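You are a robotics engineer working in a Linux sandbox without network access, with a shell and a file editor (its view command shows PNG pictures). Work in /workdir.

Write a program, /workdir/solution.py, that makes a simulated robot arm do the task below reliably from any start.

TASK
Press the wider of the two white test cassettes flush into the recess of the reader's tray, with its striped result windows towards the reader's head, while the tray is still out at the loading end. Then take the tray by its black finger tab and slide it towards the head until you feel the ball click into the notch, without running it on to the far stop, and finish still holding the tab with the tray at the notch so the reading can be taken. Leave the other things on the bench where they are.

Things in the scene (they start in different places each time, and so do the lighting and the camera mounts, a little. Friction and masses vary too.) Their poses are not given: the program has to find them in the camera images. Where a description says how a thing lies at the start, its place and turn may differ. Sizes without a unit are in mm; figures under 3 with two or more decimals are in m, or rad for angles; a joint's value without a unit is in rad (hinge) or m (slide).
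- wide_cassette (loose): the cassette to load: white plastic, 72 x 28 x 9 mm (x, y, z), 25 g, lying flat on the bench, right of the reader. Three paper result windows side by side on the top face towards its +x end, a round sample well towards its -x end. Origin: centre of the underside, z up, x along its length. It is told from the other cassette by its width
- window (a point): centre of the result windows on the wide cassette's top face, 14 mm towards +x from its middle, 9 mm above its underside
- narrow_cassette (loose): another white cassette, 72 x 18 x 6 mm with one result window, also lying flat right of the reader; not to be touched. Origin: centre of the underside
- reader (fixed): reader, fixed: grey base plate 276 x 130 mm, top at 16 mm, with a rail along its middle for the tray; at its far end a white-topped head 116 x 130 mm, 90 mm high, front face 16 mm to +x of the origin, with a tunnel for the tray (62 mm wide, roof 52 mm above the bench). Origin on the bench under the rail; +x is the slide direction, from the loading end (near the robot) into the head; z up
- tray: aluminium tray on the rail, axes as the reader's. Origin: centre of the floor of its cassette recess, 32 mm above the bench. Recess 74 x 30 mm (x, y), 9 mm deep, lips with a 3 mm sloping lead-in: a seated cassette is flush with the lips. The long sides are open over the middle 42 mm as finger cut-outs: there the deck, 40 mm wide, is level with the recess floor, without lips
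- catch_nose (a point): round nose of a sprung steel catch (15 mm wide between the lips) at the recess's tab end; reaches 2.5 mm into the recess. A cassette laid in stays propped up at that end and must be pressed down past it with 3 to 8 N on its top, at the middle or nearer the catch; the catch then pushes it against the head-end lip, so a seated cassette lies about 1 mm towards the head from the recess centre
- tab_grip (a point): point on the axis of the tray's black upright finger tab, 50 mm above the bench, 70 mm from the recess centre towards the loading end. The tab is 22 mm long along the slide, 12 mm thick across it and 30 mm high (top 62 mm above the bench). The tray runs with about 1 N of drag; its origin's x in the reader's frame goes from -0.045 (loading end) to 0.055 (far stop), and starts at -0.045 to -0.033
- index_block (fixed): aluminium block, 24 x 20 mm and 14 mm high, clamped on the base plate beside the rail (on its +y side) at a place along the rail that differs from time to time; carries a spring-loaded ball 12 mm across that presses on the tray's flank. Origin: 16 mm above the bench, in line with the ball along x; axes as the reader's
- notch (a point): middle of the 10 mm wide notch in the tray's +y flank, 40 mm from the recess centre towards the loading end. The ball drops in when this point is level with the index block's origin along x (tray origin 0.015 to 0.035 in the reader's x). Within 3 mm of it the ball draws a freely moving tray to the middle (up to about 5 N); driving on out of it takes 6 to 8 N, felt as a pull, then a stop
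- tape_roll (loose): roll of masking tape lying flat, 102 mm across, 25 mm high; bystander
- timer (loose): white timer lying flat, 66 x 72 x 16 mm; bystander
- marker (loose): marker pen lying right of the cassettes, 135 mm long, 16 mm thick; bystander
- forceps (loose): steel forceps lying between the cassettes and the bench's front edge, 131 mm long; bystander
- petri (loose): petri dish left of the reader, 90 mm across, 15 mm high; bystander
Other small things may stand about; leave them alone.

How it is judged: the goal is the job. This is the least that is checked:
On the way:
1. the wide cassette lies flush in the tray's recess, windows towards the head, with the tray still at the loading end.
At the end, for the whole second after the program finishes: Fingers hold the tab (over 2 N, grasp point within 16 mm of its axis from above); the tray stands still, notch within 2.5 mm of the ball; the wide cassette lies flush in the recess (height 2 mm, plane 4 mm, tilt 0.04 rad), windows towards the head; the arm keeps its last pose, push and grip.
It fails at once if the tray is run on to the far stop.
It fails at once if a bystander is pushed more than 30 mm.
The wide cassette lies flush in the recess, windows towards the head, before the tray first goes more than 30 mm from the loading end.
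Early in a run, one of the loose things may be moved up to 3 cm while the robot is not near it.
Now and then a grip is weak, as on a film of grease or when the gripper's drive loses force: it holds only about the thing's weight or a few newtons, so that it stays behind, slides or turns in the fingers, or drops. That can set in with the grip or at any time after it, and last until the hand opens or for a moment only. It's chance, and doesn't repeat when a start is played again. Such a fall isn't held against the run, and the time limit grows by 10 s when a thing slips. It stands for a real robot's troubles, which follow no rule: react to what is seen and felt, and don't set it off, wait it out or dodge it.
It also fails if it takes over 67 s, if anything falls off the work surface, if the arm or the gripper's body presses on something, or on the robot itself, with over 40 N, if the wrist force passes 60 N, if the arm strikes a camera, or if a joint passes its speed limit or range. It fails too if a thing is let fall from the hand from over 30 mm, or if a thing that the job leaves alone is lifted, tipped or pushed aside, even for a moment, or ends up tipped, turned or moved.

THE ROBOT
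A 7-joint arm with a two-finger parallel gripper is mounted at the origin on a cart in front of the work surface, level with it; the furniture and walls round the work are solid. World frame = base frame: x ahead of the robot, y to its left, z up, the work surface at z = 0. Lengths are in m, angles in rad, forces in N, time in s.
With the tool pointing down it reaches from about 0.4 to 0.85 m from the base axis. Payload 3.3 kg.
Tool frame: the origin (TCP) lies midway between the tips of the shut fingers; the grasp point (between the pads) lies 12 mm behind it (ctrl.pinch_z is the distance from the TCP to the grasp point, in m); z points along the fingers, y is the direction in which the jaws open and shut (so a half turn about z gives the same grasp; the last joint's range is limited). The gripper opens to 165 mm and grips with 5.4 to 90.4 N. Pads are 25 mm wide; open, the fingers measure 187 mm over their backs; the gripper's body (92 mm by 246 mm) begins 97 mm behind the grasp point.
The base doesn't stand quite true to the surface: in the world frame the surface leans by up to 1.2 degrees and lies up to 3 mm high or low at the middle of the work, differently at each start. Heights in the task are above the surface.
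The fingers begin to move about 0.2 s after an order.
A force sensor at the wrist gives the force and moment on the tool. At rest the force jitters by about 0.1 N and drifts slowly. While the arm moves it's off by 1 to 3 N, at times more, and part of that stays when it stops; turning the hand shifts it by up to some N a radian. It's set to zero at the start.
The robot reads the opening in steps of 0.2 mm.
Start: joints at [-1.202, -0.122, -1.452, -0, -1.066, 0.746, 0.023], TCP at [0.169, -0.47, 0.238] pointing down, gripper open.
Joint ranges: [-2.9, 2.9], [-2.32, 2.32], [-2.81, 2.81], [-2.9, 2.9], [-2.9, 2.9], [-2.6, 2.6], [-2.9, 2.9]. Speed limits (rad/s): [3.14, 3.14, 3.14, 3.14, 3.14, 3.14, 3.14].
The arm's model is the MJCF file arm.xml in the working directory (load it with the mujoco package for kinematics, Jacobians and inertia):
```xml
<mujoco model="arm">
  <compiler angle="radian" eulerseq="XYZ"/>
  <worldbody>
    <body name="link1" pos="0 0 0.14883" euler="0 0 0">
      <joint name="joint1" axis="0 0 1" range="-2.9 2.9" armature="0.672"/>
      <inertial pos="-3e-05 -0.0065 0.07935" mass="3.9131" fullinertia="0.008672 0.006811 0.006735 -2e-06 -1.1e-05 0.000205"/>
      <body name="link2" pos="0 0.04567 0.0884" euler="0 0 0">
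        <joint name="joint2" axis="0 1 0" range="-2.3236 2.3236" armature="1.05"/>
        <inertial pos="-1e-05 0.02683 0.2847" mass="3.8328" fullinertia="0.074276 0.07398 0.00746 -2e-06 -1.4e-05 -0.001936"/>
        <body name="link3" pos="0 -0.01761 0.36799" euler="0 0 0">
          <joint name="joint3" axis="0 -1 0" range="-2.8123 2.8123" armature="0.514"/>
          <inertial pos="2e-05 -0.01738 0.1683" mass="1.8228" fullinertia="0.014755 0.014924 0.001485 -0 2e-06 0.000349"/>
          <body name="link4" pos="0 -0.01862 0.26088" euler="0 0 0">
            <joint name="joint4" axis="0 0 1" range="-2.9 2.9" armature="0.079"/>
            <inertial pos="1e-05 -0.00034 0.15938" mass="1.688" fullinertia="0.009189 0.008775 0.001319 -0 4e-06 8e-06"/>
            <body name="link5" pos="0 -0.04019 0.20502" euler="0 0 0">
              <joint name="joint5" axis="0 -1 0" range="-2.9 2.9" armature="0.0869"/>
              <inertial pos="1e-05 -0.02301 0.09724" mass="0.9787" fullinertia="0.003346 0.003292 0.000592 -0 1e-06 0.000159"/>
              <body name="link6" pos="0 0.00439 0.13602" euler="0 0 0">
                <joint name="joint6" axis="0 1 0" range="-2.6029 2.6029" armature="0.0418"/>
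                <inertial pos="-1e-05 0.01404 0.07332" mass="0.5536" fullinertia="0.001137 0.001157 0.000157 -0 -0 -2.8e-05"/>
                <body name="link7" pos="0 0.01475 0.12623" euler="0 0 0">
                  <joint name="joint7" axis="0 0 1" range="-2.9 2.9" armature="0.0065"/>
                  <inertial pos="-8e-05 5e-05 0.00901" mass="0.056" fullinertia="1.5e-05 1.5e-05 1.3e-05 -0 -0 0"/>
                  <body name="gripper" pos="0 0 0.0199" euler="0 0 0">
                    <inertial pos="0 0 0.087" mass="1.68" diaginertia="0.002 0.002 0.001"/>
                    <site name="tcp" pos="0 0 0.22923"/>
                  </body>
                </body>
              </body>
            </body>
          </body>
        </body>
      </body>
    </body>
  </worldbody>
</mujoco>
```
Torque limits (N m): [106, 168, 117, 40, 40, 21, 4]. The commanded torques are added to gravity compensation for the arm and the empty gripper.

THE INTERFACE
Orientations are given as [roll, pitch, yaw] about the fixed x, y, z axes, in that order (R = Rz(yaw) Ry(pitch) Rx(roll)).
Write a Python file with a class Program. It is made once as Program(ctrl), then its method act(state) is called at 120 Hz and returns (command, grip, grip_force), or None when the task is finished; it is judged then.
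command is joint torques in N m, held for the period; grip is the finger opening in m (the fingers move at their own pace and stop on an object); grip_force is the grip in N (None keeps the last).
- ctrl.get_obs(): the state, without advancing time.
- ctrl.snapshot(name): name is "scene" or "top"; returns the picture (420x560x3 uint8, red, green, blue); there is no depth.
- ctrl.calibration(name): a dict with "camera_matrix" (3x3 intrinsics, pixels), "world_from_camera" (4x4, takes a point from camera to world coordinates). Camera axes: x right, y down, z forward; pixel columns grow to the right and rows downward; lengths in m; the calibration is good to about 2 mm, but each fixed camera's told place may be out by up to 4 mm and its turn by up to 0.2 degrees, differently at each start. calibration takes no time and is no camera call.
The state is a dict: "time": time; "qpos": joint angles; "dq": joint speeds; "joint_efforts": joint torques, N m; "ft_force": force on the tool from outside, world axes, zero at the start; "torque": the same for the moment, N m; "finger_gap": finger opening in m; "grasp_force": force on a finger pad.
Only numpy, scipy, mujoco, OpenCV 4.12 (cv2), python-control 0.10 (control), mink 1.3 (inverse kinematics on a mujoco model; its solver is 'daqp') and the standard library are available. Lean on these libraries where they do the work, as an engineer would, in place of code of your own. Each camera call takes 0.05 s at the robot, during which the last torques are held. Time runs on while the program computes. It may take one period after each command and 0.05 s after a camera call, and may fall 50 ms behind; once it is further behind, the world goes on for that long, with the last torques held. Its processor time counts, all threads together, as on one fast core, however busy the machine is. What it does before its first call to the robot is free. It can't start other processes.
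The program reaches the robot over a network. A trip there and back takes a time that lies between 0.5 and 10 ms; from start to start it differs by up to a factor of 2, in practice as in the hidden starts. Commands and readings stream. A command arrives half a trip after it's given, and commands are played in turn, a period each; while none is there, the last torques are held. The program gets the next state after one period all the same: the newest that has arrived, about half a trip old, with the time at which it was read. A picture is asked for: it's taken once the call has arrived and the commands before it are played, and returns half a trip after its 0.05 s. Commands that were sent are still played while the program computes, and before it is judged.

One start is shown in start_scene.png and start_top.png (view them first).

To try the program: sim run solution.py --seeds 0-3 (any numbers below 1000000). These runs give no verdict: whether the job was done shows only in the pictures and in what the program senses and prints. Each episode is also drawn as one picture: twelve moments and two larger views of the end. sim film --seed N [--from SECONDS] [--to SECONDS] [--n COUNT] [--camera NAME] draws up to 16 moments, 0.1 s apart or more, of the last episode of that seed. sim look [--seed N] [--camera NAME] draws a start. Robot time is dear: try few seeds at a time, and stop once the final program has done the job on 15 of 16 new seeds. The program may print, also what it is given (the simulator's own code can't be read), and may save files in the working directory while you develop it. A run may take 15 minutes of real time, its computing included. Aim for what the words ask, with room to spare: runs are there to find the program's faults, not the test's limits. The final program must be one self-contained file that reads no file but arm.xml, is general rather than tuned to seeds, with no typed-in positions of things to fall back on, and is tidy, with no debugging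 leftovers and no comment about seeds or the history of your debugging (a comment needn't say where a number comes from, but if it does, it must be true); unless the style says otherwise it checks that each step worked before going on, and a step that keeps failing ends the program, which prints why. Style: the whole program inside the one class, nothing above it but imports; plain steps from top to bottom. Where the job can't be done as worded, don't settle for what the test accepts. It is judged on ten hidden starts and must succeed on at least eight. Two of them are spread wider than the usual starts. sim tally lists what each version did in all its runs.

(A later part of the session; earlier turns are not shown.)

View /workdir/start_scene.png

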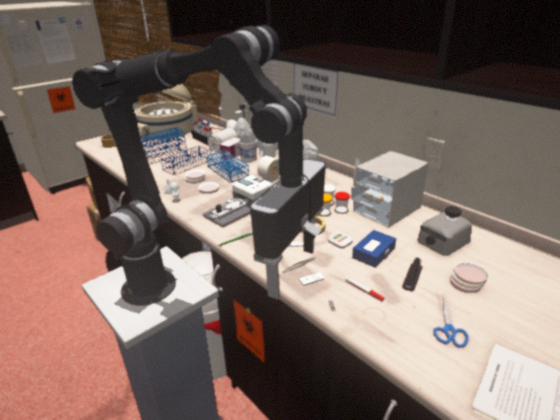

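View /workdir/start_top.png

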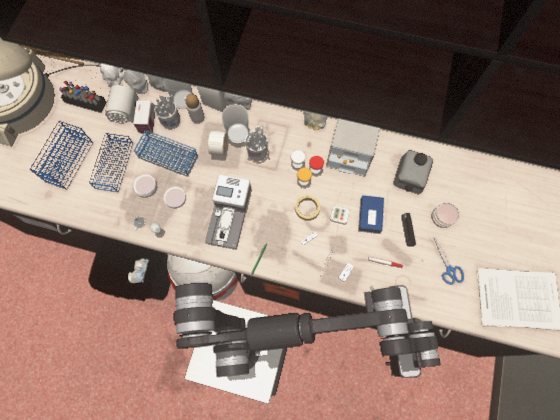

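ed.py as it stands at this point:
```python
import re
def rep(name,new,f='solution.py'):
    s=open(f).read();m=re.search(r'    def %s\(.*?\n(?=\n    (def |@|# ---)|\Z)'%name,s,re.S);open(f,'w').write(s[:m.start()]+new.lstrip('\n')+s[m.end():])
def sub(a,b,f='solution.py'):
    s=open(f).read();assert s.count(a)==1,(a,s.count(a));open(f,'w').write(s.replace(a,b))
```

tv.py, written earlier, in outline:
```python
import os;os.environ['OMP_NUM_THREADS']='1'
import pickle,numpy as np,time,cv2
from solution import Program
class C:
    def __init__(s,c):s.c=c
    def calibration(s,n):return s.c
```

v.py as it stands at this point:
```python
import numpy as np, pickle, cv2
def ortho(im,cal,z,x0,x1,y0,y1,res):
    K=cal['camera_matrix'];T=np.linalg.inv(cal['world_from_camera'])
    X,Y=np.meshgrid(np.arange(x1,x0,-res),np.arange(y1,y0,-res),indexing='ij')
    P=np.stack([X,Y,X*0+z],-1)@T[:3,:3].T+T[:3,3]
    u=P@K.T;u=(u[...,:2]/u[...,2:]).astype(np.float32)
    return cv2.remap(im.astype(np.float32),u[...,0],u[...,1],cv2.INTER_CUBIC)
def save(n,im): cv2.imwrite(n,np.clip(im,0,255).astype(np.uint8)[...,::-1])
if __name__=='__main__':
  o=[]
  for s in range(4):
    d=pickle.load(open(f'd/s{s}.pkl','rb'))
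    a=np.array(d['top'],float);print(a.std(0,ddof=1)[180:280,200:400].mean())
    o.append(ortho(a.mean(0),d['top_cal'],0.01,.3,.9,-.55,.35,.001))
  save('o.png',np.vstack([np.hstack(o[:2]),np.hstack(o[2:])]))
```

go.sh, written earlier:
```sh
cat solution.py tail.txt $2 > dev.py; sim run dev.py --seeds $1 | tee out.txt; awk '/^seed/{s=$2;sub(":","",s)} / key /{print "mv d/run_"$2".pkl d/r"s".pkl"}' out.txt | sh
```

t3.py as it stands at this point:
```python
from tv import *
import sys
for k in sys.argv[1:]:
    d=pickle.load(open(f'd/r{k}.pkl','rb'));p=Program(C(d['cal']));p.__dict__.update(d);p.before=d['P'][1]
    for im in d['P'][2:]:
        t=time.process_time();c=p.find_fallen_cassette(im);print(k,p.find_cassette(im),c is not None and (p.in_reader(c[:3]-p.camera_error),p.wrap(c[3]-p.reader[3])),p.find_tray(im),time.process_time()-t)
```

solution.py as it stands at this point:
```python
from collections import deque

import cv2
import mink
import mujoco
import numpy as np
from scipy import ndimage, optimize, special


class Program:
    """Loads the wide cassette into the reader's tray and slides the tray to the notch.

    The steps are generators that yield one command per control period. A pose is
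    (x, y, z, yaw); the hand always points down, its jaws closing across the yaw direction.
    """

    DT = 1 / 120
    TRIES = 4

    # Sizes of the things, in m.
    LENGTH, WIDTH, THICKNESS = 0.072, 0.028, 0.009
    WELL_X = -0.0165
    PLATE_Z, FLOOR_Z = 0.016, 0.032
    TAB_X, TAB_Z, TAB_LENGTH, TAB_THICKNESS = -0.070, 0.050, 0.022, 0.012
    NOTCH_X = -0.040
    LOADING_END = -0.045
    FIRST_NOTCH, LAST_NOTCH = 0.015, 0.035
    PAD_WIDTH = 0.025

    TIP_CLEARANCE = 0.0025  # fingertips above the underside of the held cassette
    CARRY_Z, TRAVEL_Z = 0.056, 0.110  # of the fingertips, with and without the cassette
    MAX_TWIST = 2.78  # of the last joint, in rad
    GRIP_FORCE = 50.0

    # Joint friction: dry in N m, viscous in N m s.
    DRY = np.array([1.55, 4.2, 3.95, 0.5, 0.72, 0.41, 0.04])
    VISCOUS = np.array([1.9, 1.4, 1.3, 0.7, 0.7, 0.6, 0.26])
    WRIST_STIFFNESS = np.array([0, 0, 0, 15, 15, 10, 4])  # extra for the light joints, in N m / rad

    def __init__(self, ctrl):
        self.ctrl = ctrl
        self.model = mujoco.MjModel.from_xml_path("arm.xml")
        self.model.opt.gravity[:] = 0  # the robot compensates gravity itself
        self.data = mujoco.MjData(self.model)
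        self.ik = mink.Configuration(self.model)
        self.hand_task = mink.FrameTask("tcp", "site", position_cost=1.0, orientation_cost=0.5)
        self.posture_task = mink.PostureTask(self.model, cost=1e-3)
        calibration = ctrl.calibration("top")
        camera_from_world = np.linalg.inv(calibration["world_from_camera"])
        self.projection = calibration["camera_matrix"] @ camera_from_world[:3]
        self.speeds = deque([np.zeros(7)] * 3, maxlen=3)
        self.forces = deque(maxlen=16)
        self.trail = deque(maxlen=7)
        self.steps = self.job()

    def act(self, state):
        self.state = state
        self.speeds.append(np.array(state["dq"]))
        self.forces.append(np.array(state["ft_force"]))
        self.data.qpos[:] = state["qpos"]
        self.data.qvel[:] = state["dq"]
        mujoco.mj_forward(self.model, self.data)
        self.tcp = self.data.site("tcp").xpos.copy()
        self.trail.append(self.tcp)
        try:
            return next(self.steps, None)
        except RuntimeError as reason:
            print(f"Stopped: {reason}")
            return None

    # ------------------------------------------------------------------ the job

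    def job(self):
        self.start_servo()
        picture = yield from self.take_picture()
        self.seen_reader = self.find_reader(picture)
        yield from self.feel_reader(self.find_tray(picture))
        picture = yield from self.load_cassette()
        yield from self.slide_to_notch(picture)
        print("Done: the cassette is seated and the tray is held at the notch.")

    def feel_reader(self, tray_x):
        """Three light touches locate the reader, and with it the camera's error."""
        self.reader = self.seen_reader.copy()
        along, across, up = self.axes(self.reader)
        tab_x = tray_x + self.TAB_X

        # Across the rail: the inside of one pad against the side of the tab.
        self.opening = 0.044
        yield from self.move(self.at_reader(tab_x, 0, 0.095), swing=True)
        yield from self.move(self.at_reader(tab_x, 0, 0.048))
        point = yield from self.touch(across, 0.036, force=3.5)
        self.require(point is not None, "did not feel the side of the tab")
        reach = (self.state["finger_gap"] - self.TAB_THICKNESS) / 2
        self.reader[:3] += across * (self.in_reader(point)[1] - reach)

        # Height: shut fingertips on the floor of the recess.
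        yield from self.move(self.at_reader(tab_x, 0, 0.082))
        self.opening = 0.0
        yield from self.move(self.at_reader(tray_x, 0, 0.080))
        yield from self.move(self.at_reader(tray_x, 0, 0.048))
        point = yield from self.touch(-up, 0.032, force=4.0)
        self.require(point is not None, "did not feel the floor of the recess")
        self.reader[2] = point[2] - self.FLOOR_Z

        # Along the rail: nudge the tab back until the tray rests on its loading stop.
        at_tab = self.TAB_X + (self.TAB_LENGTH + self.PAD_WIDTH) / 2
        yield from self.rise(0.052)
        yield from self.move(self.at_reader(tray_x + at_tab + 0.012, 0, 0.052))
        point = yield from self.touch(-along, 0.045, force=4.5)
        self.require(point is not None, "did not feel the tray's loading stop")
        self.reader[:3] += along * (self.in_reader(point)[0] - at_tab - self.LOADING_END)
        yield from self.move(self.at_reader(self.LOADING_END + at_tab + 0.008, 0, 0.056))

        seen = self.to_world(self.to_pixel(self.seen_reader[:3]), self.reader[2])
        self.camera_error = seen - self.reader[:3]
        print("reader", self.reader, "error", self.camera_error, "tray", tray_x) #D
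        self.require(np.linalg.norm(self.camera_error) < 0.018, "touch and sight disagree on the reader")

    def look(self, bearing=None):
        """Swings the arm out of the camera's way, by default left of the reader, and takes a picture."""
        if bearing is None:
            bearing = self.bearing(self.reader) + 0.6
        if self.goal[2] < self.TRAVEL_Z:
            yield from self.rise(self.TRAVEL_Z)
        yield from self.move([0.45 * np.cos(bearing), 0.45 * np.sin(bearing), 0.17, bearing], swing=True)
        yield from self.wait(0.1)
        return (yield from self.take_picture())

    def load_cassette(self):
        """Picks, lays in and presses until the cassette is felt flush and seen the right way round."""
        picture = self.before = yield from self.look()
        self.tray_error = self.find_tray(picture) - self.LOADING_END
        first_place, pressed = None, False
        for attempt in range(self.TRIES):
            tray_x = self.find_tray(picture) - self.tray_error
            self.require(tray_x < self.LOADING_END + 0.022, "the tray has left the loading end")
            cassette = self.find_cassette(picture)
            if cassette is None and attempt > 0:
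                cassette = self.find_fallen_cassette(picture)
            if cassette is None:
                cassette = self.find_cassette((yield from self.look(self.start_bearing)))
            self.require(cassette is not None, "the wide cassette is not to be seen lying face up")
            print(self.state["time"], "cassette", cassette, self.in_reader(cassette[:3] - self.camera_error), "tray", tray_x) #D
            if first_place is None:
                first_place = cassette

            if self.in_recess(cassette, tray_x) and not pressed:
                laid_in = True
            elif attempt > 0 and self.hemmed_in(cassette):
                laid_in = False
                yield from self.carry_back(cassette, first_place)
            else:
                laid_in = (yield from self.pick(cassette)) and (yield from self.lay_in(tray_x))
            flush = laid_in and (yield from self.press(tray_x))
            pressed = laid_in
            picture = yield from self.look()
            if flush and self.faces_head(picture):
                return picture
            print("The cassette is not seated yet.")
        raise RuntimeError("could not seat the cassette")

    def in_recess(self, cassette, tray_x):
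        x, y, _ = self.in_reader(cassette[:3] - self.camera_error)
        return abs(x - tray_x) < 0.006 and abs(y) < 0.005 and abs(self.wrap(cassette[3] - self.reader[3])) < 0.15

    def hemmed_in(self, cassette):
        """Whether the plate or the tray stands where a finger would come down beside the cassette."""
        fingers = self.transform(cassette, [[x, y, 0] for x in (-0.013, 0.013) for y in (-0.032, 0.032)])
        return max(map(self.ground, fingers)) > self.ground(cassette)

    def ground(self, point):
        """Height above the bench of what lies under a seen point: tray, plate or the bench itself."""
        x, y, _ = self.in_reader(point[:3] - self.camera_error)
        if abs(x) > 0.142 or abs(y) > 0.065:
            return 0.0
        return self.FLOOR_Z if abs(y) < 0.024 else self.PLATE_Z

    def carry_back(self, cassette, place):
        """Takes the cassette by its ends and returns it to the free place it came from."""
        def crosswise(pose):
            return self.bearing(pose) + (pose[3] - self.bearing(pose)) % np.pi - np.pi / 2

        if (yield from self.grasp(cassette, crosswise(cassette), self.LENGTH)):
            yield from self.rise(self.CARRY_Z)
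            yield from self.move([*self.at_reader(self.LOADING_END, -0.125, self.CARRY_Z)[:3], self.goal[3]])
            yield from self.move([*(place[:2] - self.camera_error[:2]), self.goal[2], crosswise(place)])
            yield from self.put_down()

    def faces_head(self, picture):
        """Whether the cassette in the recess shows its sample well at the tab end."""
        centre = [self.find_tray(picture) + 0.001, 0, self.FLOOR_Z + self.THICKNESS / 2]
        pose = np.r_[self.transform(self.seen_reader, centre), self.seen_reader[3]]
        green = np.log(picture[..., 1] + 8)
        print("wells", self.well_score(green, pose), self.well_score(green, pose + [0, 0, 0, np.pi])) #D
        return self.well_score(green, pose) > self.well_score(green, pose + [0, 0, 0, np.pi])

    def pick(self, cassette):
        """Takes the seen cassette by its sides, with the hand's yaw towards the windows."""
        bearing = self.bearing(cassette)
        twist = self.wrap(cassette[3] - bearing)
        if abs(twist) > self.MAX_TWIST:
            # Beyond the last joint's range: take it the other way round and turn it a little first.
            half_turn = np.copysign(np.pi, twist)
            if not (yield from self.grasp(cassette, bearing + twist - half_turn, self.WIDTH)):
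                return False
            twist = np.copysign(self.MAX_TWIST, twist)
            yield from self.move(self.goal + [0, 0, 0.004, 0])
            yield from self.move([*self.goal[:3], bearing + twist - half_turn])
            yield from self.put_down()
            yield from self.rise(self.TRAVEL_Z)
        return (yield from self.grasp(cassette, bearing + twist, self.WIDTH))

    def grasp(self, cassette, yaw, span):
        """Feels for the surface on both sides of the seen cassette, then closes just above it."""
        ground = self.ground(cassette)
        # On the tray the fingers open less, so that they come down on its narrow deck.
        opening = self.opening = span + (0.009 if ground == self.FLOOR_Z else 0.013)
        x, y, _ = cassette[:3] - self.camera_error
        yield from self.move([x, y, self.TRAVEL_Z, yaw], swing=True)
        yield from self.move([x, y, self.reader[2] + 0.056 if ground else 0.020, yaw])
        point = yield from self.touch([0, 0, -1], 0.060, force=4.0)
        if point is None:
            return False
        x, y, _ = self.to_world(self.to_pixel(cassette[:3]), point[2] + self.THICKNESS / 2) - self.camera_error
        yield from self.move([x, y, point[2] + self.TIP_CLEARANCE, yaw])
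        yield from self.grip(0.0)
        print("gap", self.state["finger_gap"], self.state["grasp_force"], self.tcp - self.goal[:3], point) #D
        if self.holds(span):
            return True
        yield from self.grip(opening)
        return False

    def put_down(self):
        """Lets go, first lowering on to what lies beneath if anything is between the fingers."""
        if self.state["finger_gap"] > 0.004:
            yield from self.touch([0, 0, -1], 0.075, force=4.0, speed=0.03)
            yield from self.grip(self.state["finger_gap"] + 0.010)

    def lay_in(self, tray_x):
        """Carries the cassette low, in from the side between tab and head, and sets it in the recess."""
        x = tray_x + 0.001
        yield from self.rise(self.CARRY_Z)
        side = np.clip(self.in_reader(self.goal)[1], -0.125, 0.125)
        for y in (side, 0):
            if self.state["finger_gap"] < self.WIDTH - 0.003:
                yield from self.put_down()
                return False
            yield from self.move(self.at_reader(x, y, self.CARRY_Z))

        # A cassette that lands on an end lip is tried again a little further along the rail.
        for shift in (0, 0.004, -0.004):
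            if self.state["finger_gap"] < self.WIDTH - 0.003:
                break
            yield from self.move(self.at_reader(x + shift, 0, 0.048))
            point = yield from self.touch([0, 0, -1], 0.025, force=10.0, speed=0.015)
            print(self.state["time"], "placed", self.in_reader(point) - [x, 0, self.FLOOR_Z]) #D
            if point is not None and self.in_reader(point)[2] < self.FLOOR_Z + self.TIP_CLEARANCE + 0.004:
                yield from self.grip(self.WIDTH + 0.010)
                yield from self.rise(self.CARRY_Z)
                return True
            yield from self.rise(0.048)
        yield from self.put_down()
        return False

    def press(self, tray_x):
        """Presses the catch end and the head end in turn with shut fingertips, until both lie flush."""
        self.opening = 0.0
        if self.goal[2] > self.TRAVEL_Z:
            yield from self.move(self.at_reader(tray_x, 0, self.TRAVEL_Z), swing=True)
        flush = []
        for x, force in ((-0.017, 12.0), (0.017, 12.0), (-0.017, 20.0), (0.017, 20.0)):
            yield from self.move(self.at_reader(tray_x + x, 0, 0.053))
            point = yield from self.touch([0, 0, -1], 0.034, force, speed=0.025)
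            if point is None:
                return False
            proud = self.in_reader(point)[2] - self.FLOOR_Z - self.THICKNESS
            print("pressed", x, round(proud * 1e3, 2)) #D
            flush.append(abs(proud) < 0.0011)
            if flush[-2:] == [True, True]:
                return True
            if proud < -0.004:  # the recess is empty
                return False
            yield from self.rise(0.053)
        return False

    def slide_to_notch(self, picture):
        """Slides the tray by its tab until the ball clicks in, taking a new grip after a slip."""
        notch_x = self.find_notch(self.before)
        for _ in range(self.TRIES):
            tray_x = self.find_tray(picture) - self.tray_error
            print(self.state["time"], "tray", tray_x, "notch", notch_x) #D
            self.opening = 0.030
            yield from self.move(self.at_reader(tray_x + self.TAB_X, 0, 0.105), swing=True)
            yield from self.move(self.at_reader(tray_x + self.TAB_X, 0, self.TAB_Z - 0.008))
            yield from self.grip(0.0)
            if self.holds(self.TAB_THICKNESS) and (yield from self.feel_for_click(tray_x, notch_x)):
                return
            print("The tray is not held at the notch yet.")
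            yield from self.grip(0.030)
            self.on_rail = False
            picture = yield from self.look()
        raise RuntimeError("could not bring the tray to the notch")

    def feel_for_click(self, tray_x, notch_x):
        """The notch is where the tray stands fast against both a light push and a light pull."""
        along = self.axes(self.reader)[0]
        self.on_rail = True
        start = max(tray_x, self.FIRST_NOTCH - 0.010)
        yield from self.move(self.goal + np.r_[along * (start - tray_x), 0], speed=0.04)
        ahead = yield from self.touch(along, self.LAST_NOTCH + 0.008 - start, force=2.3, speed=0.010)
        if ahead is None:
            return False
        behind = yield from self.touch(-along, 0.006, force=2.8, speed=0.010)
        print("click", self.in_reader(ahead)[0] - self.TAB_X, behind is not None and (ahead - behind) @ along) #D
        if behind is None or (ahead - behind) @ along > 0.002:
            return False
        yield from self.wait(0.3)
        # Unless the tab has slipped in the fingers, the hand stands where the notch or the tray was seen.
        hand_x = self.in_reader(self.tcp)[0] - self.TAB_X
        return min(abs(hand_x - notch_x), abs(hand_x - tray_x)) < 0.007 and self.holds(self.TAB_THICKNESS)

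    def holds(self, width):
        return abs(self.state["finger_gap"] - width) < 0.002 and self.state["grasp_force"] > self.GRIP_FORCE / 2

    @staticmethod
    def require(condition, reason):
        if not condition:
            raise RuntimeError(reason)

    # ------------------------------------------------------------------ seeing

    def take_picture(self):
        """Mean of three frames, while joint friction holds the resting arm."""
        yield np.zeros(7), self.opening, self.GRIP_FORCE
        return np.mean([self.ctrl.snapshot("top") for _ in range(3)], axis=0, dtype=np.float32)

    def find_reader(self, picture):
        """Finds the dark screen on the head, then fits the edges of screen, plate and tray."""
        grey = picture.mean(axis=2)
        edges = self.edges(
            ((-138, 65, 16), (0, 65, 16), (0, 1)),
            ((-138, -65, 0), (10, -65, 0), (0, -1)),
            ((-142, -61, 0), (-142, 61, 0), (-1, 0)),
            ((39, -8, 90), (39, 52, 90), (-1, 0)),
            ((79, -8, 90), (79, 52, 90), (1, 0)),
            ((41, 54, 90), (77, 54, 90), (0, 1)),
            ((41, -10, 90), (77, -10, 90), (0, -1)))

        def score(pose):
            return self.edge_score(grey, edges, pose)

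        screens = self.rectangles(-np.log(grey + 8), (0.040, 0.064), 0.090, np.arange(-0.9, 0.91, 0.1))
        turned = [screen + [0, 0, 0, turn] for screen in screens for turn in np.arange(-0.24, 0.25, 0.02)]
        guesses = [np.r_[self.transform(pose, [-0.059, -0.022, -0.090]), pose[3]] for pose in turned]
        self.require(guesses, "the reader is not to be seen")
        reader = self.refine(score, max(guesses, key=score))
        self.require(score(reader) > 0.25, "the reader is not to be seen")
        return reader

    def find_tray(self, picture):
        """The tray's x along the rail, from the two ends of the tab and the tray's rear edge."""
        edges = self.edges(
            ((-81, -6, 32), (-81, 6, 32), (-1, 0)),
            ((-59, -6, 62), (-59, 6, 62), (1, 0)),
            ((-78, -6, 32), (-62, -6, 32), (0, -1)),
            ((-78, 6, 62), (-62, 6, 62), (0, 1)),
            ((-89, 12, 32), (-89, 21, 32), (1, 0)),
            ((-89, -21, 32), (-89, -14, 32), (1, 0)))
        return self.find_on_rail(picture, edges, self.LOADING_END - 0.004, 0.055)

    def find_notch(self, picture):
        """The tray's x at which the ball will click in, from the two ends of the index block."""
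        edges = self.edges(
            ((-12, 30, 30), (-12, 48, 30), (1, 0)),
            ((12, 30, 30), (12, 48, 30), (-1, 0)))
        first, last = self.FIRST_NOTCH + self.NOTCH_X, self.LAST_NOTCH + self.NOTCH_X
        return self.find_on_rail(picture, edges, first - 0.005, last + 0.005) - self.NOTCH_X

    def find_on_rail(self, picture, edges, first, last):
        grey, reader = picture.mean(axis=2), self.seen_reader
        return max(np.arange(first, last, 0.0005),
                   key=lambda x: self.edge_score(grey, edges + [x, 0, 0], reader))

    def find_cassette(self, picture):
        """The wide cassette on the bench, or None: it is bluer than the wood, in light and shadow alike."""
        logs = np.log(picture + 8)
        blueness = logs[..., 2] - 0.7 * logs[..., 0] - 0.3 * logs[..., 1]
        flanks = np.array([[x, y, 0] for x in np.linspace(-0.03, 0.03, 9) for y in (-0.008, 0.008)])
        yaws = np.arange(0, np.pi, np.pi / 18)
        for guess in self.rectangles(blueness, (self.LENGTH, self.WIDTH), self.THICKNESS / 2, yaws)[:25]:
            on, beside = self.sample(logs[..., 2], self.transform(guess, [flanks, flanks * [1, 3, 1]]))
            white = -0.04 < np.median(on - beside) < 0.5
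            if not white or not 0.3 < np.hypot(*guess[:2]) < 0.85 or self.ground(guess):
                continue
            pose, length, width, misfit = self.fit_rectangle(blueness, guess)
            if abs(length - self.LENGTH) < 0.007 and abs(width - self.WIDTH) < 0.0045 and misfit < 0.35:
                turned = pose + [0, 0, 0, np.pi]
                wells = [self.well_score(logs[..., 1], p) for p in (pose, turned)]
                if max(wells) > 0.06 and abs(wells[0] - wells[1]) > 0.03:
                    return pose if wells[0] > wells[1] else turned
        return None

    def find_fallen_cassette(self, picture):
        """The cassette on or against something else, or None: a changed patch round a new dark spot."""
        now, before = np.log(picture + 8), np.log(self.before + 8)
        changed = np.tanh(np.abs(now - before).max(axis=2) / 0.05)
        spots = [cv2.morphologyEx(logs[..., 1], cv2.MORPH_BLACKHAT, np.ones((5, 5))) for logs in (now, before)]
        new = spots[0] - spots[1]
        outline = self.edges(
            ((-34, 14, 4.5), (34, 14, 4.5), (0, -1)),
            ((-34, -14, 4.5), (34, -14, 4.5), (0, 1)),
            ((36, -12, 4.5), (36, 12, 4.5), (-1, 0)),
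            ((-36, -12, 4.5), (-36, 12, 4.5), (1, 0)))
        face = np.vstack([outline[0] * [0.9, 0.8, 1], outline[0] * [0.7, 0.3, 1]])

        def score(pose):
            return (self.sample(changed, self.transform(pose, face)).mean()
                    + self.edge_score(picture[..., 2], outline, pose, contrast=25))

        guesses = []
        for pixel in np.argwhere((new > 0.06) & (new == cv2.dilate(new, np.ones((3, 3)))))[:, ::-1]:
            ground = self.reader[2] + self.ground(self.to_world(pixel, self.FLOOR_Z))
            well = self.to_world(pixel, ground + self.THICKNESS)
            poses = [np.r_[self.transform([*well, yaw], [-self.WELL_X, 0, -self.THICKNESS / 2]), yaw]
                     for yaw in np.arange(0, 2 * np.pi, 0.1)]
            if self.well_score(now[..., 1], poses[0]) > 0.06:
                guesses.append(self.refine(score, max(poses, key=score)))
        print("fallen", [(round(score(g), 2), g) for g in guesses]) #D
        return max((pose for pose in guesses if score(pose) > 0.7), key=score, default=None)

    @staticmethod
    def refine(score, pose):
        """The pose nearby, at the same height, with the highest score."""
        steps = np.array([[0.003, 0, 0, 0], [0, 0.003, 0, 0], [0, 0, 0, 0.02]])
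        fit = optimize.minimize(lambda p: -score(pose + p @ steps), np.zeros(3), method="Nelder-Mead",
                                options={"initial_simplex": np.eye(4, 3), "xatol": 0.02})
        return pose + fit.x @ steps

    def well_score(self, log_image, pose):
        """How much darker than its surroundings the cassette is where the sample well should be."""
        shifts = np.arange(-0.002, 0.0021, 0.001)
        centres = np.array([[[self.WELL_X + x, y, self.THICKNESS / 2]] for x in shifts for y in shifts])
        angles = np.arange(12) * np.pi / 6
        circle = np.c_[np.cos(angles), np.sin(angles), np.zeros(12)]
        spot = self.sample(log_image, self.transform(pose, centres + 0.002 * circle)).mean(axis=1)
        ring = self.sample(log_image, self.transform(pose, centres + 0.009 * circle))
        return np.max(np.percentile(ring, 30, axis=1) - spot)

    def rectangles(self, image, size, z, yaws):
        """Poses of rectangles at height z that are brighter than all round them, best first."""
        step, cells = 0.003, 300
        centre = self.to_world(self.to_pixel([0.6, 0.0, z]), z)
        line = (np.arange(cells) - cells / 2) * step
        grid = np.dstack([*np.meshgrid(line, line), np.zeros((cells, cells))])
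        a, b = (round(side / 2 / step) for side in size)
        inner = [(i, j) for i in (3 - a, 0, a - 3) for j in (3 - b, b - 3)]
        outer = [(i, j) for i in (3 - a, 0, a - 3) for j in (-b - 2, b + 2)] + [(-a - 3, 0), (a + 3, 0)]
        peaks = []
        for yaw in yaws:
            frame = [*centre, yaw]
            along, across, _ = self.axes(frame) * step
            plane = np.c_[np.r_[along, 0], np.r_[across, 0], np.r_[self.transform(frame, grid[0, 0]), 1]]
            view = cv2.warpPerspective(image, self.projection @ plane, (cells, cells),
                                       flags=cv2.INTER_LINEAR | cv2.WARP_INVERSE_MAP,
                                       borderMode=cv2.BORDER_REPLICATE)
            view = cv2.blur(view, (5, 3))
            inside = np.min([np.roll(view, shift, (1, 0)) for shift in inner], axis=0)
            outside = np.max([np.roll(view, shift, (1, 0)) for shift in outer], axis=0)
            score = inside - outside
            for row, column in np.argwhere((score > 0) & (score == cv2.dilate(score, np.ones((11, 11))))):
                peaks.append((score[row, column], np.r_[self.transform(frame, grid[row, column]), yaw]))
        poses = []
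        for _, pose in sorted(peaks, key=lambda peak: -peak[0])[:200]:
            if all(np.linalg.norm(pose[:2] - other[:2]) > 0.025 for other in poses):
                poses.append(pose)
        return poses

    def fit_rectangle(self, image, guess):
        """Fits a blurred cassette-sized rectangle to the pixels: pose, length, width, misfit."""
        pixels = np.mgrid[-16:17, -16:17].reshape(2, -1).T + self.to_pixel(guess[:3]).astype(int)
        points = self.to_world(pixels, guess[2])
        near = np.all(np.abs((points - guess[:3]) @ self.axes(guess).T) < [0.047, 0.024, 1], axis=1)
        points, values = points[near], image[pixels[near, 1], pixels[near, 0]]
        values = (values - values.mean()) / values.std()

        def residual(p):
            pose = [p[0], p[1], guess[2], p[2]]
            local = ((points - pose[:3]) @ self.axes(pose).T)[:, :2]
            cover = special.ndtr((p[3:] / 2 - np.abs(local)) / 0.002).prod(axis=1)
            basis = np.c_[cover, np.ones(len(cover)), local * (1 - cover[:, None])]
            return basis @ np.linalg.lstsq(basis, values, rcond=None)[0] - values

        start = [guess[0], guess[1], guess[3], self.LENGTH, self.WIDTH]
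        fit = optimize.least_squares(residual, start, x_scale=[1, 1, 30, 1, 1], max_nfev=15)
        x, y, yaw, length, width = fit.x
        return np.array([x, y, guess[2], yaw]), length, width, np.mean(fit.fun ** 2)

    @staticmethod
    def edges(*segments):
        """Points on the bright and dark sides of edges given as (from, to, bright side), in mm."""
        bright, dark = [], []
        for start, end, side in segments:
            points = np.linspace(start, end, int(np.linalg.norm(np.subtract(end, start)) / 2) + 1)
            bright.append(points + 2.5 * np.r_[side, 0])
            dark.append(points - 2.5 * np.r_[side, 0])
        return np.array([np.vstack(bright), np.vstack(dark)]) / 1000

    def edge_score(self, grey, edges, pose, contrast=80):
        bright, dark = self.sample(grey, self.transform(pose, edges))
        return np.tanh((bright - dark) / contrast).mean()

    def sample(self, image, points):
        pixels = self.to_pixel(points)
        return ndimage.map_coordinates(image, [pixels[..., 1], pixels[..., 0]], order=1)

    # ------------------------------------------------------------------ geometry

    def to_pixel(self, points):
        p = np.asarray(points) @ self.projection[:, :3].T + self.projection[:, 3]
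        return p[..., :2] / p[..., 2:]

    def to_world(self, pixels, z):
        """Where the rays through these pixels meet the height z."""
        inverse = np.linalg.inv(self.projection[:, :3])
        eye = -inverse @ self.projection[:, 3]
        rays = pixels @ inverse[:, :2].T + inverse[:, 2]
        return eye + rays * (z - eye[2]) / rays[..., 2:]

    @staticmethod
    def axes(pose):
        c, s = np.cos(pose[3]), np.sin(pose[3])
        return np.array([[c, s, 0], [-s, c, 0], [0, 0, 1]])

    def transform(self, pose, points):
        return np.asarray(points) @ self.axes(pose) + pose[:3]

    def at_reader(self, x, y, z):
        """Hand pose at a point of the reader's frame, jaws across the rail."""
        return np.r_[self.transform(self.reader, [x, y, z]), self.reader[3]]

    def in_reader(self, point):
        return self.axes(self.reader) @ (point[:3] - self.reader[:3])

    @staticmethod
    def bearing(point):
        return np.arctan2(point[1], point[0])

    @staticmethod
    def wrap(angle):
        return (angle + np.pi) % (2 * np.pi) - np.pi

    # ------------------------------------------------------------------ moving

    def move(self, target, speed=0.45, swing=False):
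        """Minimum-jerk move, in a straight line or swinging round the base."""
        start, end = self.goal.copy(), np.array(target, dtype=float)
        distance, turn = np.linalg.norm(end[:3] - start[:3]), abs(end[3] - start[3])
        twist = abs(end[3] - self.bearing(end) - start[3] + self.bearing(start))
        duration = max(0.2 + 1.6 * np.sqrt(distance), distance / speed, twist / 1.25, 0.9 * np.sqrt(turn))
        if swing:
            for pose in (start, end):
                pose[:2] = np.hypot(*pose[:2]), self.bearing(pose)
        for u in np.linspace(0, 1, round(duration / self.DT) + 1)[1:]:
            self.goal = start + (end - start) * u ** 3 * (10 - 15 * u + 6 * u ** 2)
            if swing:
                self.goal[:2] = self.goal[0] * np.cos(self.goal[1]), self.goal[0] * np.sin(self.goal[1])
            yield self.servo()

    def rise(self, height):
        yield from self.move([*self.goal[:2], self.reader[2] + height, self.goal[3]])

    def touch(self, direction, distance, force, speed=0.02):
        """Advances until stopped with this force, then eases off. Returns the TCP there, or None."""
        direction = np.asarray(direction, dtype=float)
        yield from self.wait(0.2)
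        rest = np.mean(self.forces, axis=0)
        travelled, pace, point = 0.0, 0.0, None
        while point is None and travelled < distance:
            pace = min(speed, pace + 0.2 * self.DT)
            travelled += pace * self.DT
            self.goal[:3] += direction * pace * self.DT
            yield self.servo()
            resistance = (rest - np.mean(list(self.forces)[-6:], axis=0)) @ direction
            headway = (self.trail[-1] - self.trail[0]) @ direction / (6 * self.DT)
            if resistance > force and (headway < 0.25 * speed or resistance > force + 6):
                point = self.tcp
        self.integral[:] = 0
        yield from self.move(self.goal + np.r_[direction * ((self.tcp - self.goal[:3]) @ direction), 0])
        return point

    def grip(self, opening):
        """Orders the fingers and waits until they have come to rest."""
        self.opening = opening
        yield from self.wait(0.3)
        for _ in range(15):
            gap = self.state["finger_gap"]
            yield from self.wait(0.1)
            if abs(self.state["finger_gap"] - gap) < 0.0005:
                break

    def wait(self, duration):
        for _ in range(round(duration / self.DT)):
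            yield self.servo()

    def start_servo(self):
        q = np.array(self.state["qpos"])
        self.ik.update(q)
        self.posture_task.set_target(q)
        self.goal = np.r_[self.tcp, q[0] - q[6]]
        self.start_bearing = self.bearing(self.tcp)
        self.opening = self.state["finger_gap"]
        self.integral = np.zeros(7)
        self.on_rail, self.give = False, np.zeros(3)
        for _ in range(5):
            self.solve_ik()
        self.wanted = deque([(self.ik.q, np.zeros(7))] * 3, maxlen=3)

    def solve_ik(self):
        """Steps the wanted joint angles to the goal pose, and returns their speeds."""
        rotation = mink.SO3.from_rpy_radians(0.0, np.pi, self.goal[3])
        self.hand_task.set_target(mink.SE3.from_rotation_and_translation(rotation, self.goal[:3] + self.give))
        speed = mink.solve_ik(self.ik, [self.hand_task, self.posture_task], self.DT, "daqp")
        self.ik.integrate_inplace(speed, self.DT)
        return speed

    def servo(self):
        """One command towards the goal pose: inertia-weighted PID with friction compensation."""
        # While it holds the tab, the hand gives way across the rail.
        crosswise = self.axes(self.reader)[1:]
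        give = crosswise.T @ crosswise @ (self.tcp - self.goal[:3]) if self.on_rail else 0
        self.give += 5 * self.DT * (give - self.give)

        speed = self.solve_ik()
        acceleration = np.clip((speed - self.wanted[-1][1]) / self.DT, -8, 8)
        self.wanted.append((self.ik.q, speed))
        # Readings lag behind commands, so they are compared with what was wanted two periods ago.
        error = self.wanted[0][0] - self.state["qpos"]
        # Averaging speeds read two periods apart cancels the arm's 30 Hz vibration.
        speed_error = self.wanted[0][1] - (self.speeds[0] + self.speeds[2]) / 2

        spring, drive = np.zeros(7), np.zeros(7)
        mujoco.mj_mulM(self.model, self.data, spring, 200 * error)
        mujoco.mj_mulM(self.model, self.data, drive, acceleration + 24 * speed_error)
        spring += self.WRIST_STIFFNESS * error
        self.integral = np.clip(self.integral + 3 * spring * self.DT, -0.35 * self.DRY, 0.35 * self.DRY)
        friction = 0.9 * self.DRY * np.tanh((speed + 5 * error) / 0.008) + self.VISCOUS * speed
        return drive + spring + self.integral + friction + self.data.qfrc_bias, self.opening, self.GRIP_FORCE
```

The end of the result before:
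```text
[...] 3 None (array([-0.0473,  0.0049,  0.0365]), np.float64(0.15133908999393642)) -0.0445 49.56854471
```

```bash
cd /workdir; python3 - <<'E'
from ed import *
s=open('solution.py').read();a=s.index('        guesses = []\n        for pixel');b=s.index('\n    @staticmethod\n    def refine')
sub(s[a:b],'''        pixels = np.argwhere((new > 6) & (new == cv2.dilate(new, np.ones((3, 3)))))[:, ::-1]
        pixels = [pixel for pixel, point in zip(pixels, self.to_world(pixels, 0.0)) if self.in_work_area(point)]
        guesses = []
        for pixel in sorted(pixels, key=lambda p: -new[p[1], p[0]])[:40]:
            ground = self.reader[2] + self.ground(self.to_world(pixel, self.FLOOR_Z))
            well = self.to_world(pixel, ground + self.THICKNESS)
            poses = [np.r_[self.transform([*well, yaw], [-self.WELL_X, 0, -self.THICKNESS / 2]), yaw]
                     for yaw in np.arange(0, 2 * np.pi, 0.1)]
            if self.well_score(now[..., 1], poses[0]) > 0.05:
                guesses.append(max(poses, key=score))
        fits = [self.refine(score, guess) for guess in sorted(guesses, key=score)[-6:]]
        print("fallen", len(pixels), len(guesses), [(round(float(score(g)), 2), round(float(self.well_score(now[..., 1], g)), 2)) for g in fits]) #D
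        fits = [pose for pose in fits if score(pose) > 0.7 and self.well_score(now[..., 1], pose) > 0.05]
        return max(fits, key=lambda pose: score(pose) + self.well_score(now[..., 1], pose), default=None)

    def in_work_area(self, point):
        """Within reach in front of the robot, and on the reader or to the right of it."""
        return point[0] > 0.28 and np.hypot(*point[:2]) < 0.85 and self.in_reader(point)[1] < 0.08
''')
sub('''cv2.morphologyEx(logs[..., 1], cv2.MORPH_BLACKHAT, np.ones((5, 5))) for logs in (now, before)]''','''cv2.morphologyEx(p[..., 1], cv2.MORPH_BLACKHAT, np.ones((5, 5))) for p in (picture, self.before)]''')
sub('not 0.3 < np.hypot(*guess[:2]) < 0.85 or','not self.in_work_area(guess) or')
E
python3 t3.py 0 1 2 3 | cut -c1-220
cat > drop.txt <<'E'
Base2=Program
class Program(Base2):
    """test only: lets go once at a chosen distance from the rail"""
    fired=None
    def act(s,st):
        r=super().act(st)
        if r is None: return r
        if not hasattr(s,'Y'):
            import json;s.Y=json.load(open('d/drop.json')).get(s.key,9)
        if s.fired is None and hasattr(s,'camera_error') and s.holds(.028) and s.in_reader(s.tcp)[1]>s.Y:
            s.fired=st['time'];print('INJECT',s.fired)
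        if s.fired and st['time']<s.fired+.15: return r[0],.031,r[2]
        return r
E
cat > setdrop.py <<'E'
import sys,json,pickle
a=sys.argv[1:];json.dump({'%.6f'%pickle.load(open(f'd/s{k}.pkl','rb'))['top_cal']['world_from_camera'][0,3]:float(y) for k,y in zip(a[::2],a[1::2])},open('d/drop.json','w'))
E
```

```text
fallen 36 16 [(1.1, 0.09), (1.16, 0.04), (1.23, 0.07), (1.17, 0.07), (1.19, 0.09), (1.23, 0.05)]
0 None (array([-0.0956,  0.0055,  0.0365]), np.float64(2.9317418244618363)) -0.040499999999999994 0.4125631499999999
fallen 34 15 [(1.34, -0.05), (1.27, 0.06), (1.36, -0.08), (1.41, 0.01), (1.41, 0.02), (1.69, 0.23)]
1 None (array([-0.0427,  0.0008,  0.0365]), np.float64(0.038689070587093255)) -0.044 0.41037638900000006
fallen 65 24 [(1.36, 0.16), (1.35, 0.08), (1.5, -0.05), (1.55, -0.01), (1.44, 0.01), (1.71, 0.22)]
1 None (array([-0.0428,  0.0012,  0.0365]), np.float64(0.04800484911952818)) -0.044 0.4881199059999999
fallen 30 15 [(1.14, 0.15), (1.23, 0.08), (1.25, 0.17), (1.41, 0.04), (1.37, 0.08), (1.65, 0.13)]
2 None (array([-0.0452,  0.0051,  0.0365]), np.float64(-0.03692388668615365)) -0.0455 0.4493816530000001
fallen 28 9 [(0.92, 0.07), (0.97, 0.06), (1.12, 0.08), (1.23, 0.11), (1.35, -0.03), (1.51, 0.21)]
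3 None (array([-0.0473,  0.0049,  0.0365]), np.float64(0.15133908999393642)) -0.0445 0.35189819600000005
```

```bash
cd /workdir; python3 setdrop.py 4 -0.035 6 -0.075 11 -0.012 17 -0.11
cat drop.txt > dropstop.txt; cat >> dropstop.txt <<'E'
    def find_fallen_cassette(s,p): raise RuntimeError('data only')
E
for s in 4 6 11 17; do sh go.sh $s dropstop.txt; done | cut -c1-200
cat > v5.py <<'E'
from tv import *
from v import save
import sys
o=[]
for k in sys.argv[1:]:
    d=pickle.load(open(f'd/r{k}.pkl','rb'));p=Program(C(d['cal']));p.__dict__.update(d);b,im=d['P'][1:3];c=p.find_cassette(b)
    lb,li=np.log(b+8),np.log(im+8)
    col=np.array([np.median(p.sample(lb[...,i],p.transform(c,[[x,y,0] for x in np.linspace(-.03,.03,9) for y in(-.008,.008)]))) for i in range(3)])
    D=li-col;lum=D.mean(2);ch=np.linalg.norm(D-lum[...,None],axis=2)
    X,Y=np.meshgrid(np.arange(.03,-.15,-.0008),np.arange(.07,-.11,-.0008),indexing='ij');u=p.to_pixel(p.transform(p.seen_reader,np.dstack([X,Y,X*0+.041]))).astype('f')
    g=lambda a:cv2.remap((a if a.ndim==3 else np.dstack([a]*3)*255).astype('f'),u[...,0],u[...,1],cv2.INTER_LINEAR)
    o.append(np.hstack([g(im),g(np.tanh(abs(li-lb).max(2)/.05)),g(np.exp(-(ch/.02)**2)),g(np.exp(-(lum/.08)**2))]))
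if len(o)%2:o.append(o[0]*0)
save('o.png',np.vstack([np.hstack(o[i:i+2]) for i in range(0,len(o),2)]))
E
python3 v5.py 0 1 2 3 4 6 11 17
```

View /workdir/o.png

```text
seed 4: ran (35.58 s, 0.08 s of it while the program computed)
  peaks (forces smoothed over 0.04 s; joint_speed as a share of its limit): {'wrist_N': 11.11, 'joint_speed': 0.76}
  printed:
    key 0.035999
    reader [0.5575 0.1478 0.0025 0.0493] error [-0.0051 -0.001  -0.    ] tray -0.03399999999999999
    11.5417 cassette [ 0.5231 -0.2607  0.0045  1.2914] [-0.0495 -0.4056  0.002 ] tray -0.045
    gap 0.027341999999999998 49.997076988220215 [ 0.0009  0.0004 -0.0007] [ 0.5285 -0.259   0.0041]
    20.8667 placed [ 0.0006 -0.0002 -0.0001]
    pressed -0.017 0.13
    pressed 0.017 -0.27
    wells 0.24290133 0.009940624
    27.425 tray -0.045 notch 0.02150000000000001
    click 0.021611795325970018 5.768620522589984e-05
    Done: the cassette is seated and the tray is held at the notch.
    end 34.275
seed 4 drawn, picture: /workdir/pics/film_30_4.png
1 run
seed 6: ran (32.58 s, 0.36 s of it while the program computed)
  peaks (forces smoothed over 0.04 s; joint_speed as a share of its limit): {'wrist_N': 6.85, 'joint_speed': 0.75}
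  printed:
    key 0.023166
    reader [0.5153 0.1666 0.0037 0.0019] error [ 0.001  -0.0003  0.    ] tray -0.03649999999999999
    11.675 cassette [ 0.554  -0.0715  0.0045  3.1513] [ 0.0372 -0.2379  0.0008] tray -0.045
    gap 0.027528 49.99948024749756 [ 0.0004  0.0008 -0.0013] [ 0.5532 -0.0702  0.0019]
    gap 0.027528 49.99686419963837 [ 0.0003  0.0003 -0.0012] [ 0.5531 -0.071   0.0021]
    INJECT 27.2417
    The cassette is not seated yet.
    Stopped: data only
    end 30.9083
seed 6 drawn, picture: /workdir/pics/film_31_6.png
1 run
seed 11: ran (24.24 s, 0.18 s of it while the program computed)
  peaks (forces smoothed over 0.04 s; joint_speed as a share of its limit): {'wrist_N': 10.04, 'joint_speed': 0.75}
  printed:
    key -0.021612
    reader [ 0.5796  0.2046 -0.0038  0.3342] error [-0.0056 -0.0035  0.    ] tray -0.0455
    11.3917 cassette [ 0.5286 -0.2163  0.0045  3.9998] [-0.1798 -0.3793  0.0083] tray -0.045
    gap 0.027528 49.99700367450714 [ 0.0006  0.0005 -0.001 ] [ 0.5345 -0.212  -0.0009]
    INJECT 18.9583
    20.5917 placed [ 0.0004 -0.0004  0.0126]
    The cassette is not seated yet.
    Stopped: data only
    end 22.7083
seed 11 drawn, picture: /workdir/pics/film_32_11.png
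1 run
seed 17: ran (22.07 s, 0.08 s of it while the program computed)
  peaks (forces smoothed over 0.04 s; joint_speed as a share of its limit): {'wrist_N': 5.75, 'joint_speed': 0.75}
  printed:
    key 0.003916
    reader [ 0.528   0.0856  0.003  -0.2007] error [-0.0034  0.0019  0.    ] tray -0.03399999999999999
    11.3583 cassette [ 0.5541 -0.1213  0.0045  1.6581] [ 0.0706 -0.1987  0.0015] tray -0.045
    gap 0.027528 49.99727547168732 [ 0.0006  0.0005 -0.0011] [ 0.5576 -0.1227  0.0001]
    INJECT 18.3333
    The cassette is not seated yet.
    Stopped: data only
    end 20.6083
seed 17 drawn, picture: /workdir/pics/film_33_17.png
1 run
```

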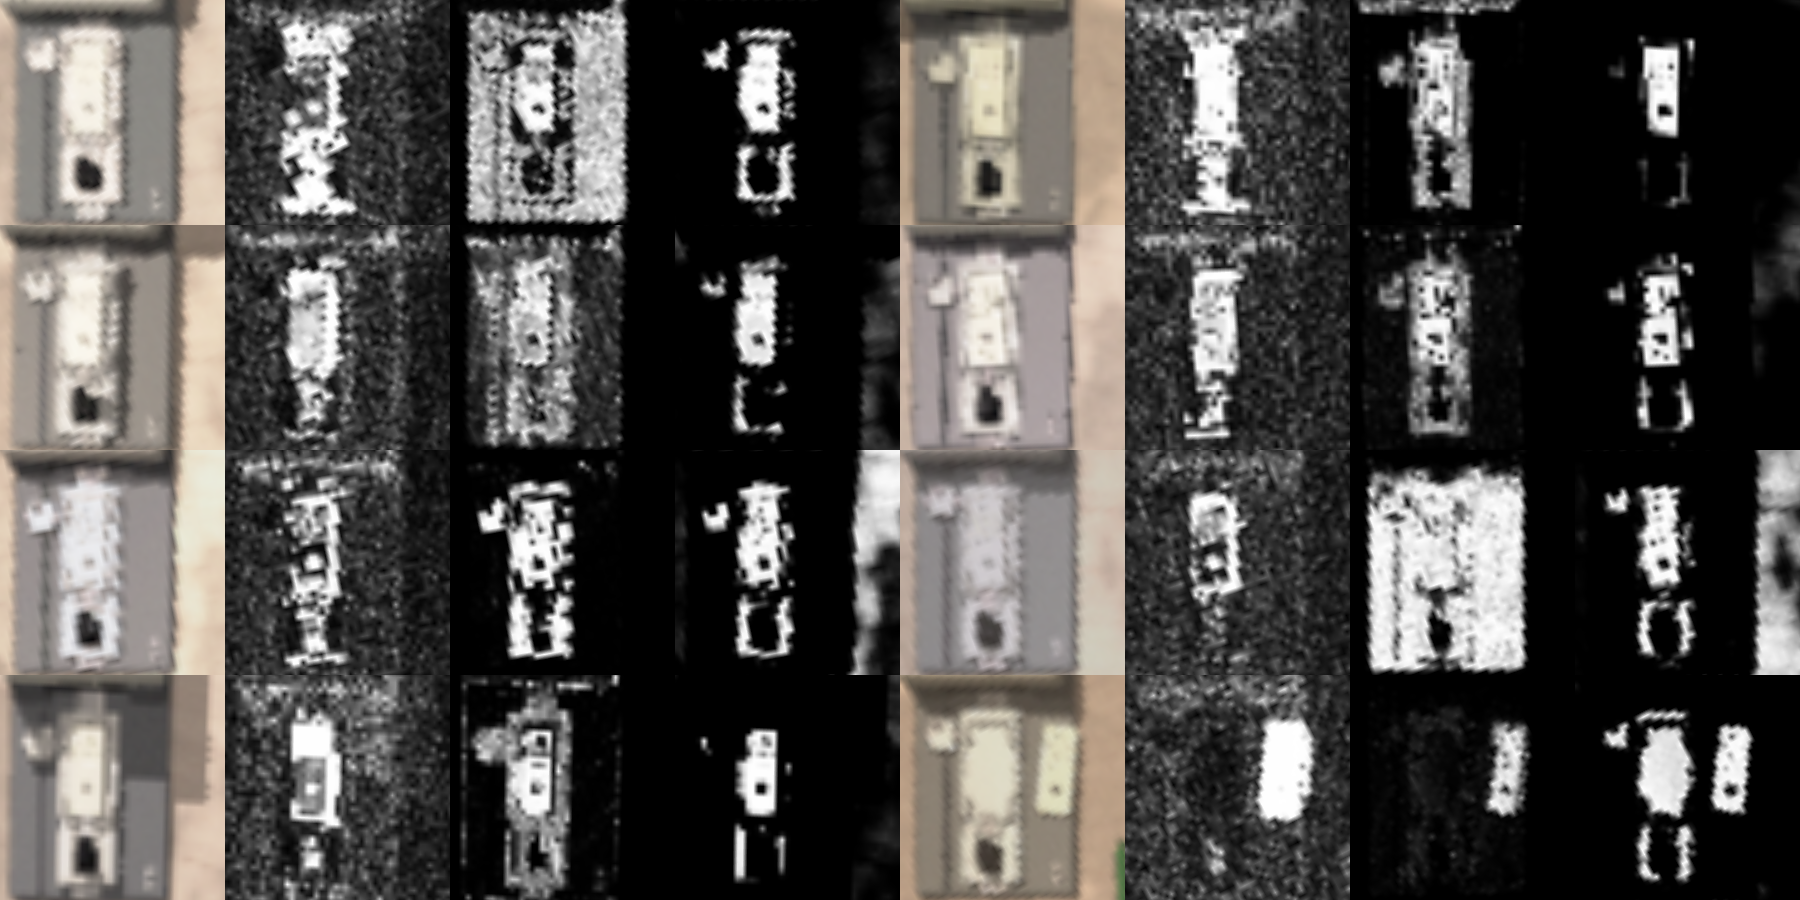

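```bash
cd /workdir; python3 - <<'E'
from ed import *
import re
rep('find_fallen_cassette','''
    def find_fallen_cassette(self, picture, first_place):
        """The cassette on or against something else, or None: a changed white patch round a new dark spot."""
        now, before = np.log(picture + 8), np.log(self.before + 8)
        green = now[..., 1]
        outline = self.edges(
            ((-34, 14, 4.5), (34, 14, 4.5), (0, -1)),
            ((-34, -14, 4.5), (34, -14, 4.5), (0, 1)),
            ((36, -12, 4.5), (36, 12, 4.5), (-1, 0)),
            ((-36, -12, 4.5), (-36, 12, 4.5), (1, 0)))
        face = outline[0] * [0.95, 0.85, 1]
        well = np.array([self.WELL_X, 0, self.THICKNESS / 2])
        white = np.median(self.sample(before[..., 1], self.transform(first_place, face)))
        changed = np.tanh(np.abs(now - before).max(axis=2) / 0.05)
        likeness = np.exp(-((green - white) / 0.12) ** 2) + 0.5 * changed
        spots = [cv2.morphologyEx(p[..., 1], cv2.MORPH_BLACKHAT, np.ones((5, 5))) for p in (picture, self.before)]
        new = spots[0] - spots[1]

        def score(pose):
            return (self.sample(likeness, self.transform(pose, face)).mean()
                    + 0.5 * self.edge_score(green, outline, pose, contrast=0.1)
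                    + 0.3 * np.tanh(self.sample(new, self.transform(pose, [well]))[0] / 30))

        pixels = np.argwhere((new > 6) & (new == cv2.dilate(new, np.ones((3, 3)))))[:, ::-1]
        pixels = [pixel for pixel, point in zip(pixels, self.to_world(pixels, 0.0)) if self.in_work_area(point)]
        guesses = []
        for pixel in sorted(pixels, key=lambda p: -new[p[1], p[0]])[:40]:
            ground = self.reader[2] + self.ground(self.to_world(pixel, self.FLOOR_Z))
            spot = self.to_world(pixel, ground + self.THICKNESS)
            poses = [np.r_[self.transform([*spot, yaw], -well), yaw] for yaw in np.arange(0, 2 * np.pi, 0.1)]
            if self.well_score(green, poses[0]) > 0.05:
                guesses.append(max(poses, key=score))
        fits = [self.refine(score, guess) for guess in sorted(guesses, key=score)[-3:]]
        print("fallen", len(pixels), len(guesses), [(round(float(score(g)), 2), round(float(self.well_score(now[..., 1], g)), 2)) for g in fits]) #D
        return max((pose for pose in fits if score(pose) > 1.0), key=score, default=None)
''')
s=open('solution.py').read();a=s.index('    def in_recess');b=s.index('    def hemmed_in');sub(s[a:b],'')
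rep('load_cassette','''
    def load_cassette(self):
        """Picks, lays in and presses until the cassette is felt flush and seen the right way round."""
        picture = self.before = yield from self.look()
        self.tray_error = self.find_tray(picture) - self.LOADING_END
        first_place = None
        for attempt in range(self.TRIES):
            tray_x = self.find_tray(picture) - self.tray_error
            self.require(tray_x < self.LOADING_END + 0.022, "the tray has left the loading end")
            cassette = self.find_cassette(picture)
            if cassette is None and attempt > 0:
                cassette = self.find_fallen_cassette(picture, first_place)
            if cassette is None:
                cassette = self.find_cassette((yield from self.look(self.start_bearing)))
            self.require(cassette is not None, "the wide cassette is not to be seen lying face up")
            print(self.state["time"], "cassette", cassette, self.in_reader(cassette[:3] - self.camera_error), "tray", tray_x) #D
            if attempt == 0:
                first_place = cassette

            flush = False
            if attempt > 0 and self.hemmed_in(cassette):
                yield from self.carry_back(cassette, first_place)
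            elif (yield from self.pick(cassette)) and (yield from self.lay_in(tray_x)):
                flush = yield from self.press(tray_x)
            picture = yield from self.look()
            if flush and self.faces_head(picture):
                return picture
            print("The cassette is not seated yet.")
        raise RuntimeError("could not seat the cassette")
''')
rep('grasp','''
    def grasp(self, cassette, yaw, span):
        """Feels for the surface on both sides of the seen cassette, then closes just above it."""
        ground = self.ground(cassette)
        if ground:  # on the reader the height is well known, but the cassette is seen less sharply
            opening, top, bottom = span + 0.022, self.reader[2] + 0.056, self.reader[2] + ground
        else:
            opening, top, bottom = span + 0.013, 0.022, -0.020
        self.opening = opening
        x, y, _ = cassette[:3] - self.camera_error
        yield from self.move([x, y, self.TRAVEL_Z, yaw], swing=True)
        yield from self.move([x, y, top, yaw])
        yield from self.touch([0, 0, -1], top - bottom, force=4.0)
        surface = self.tcp[2]
        x, y, _ = self.to_world(self.to_pixel(cassette[:3]), surface + self.THICKNESS / 2) - self.camera_error
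        yield from self.move([x, y, surface + self.TIP_CLEARANCE, yaw])
        yield from self.grip(0.0)
        print("gap", self.state["finger_gap"], self.state["grasp_force"], self.tcp - self.goal[:3], surface) #D
        if self.holds(span):
            return True
        yield from self.grip(opening)
        return False
''')
sub('''        if self.goal[2] > self.TRAVEL_Z:
            yield from self.move(self.at_reader(tray_x, 0, self.TRAVEL_Z), swing=True)
''','')
sub('''            if proud < -0.004:  # the recess is empty''','''            if not -0.004 < proud < 0.008:  # the recess is empty, or the cassette lies on top of the lips''')
sub('TRIES = 4','TRIES = 5')
E
python3 - <<'E'
import re
s=open('/workdir/t3.py').read().replace('find_fallen_cassette(im)','find_fallen_cassette(im,p.find_cassette(p.before))').replace("d['P'][2:]","d['P'][2:3]");open('/workdir/t3.py','w').write(s)
E
python3 t3.py 0 1 2 3 4 6 11 17 | cut -c1-220
```

```text
fallen 36 16 [(1.64, 0.05), (1.56, 0.1), (1.85, 0.16)]
0 None (array([-0.0398,  0.0005,  0.0365]), np.float64(0.009263126584450276)) -0.040499999999999994 0.4487942880000001
fallen 34 15 [(1.34, 0.16), (1.56, 0.05), (2.11, 0.22)]
1 None (array([-0.0422,  0.    ,  0.0365]), np.float64(0.0011062317008421196)) -0.044 0.4373282900000002
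fallen 30 15 [(1.45, 0.14), (1.62, 0.11), (2.02, 0.13)]
2 None (array([-0.0454,  0.0042,  0.0365]), np.float64(-0.02270734791790119)) -0.0455 0.507704983
fallen 28 9 [(1.43, 0.12), (1.85, 0.01), (1.96, 0.27)]
3 None (array([-0.0453,  0.0013,  0.0365]), np.float64(-0.03518311929818063)) -0.0445 0.3923741700000001
fallen 35 10 [(1.44, 0.04), (1.51, 0.18), (1.71, 0.24)]
4 None (array([-0.0432,  0.0009,  0.0365]), np.float64(-0.005532739865641734)) -0.0445 0.49505647700000033
fallen 17 7 [(1.42, 0.09), (1.43, 0.07), (1.8, 0.17)]
6 None (array([-0.0429,  0.0013,  0.0365]), np.float64(0.037961692608464936)) -0.0445 0.43858358499999994
fallen 32 15 [(1.44, 0.11), (1.48, 0.18), (1.92, 0.17)]
11 None (array([-0.0466,  0.0015,  0.0365]), np.float64(-0.024111504594506616)) -0.046 0.407711221
fallen 26 11 [(1.32, 0.21), (1.29, 0.29), (2.18, 0.34)]
17 None (array([-0.041 , -0.0517,  0.0205]), np.float64(-0.0788001456553662)) -0.0455 0.32321890200000025
```

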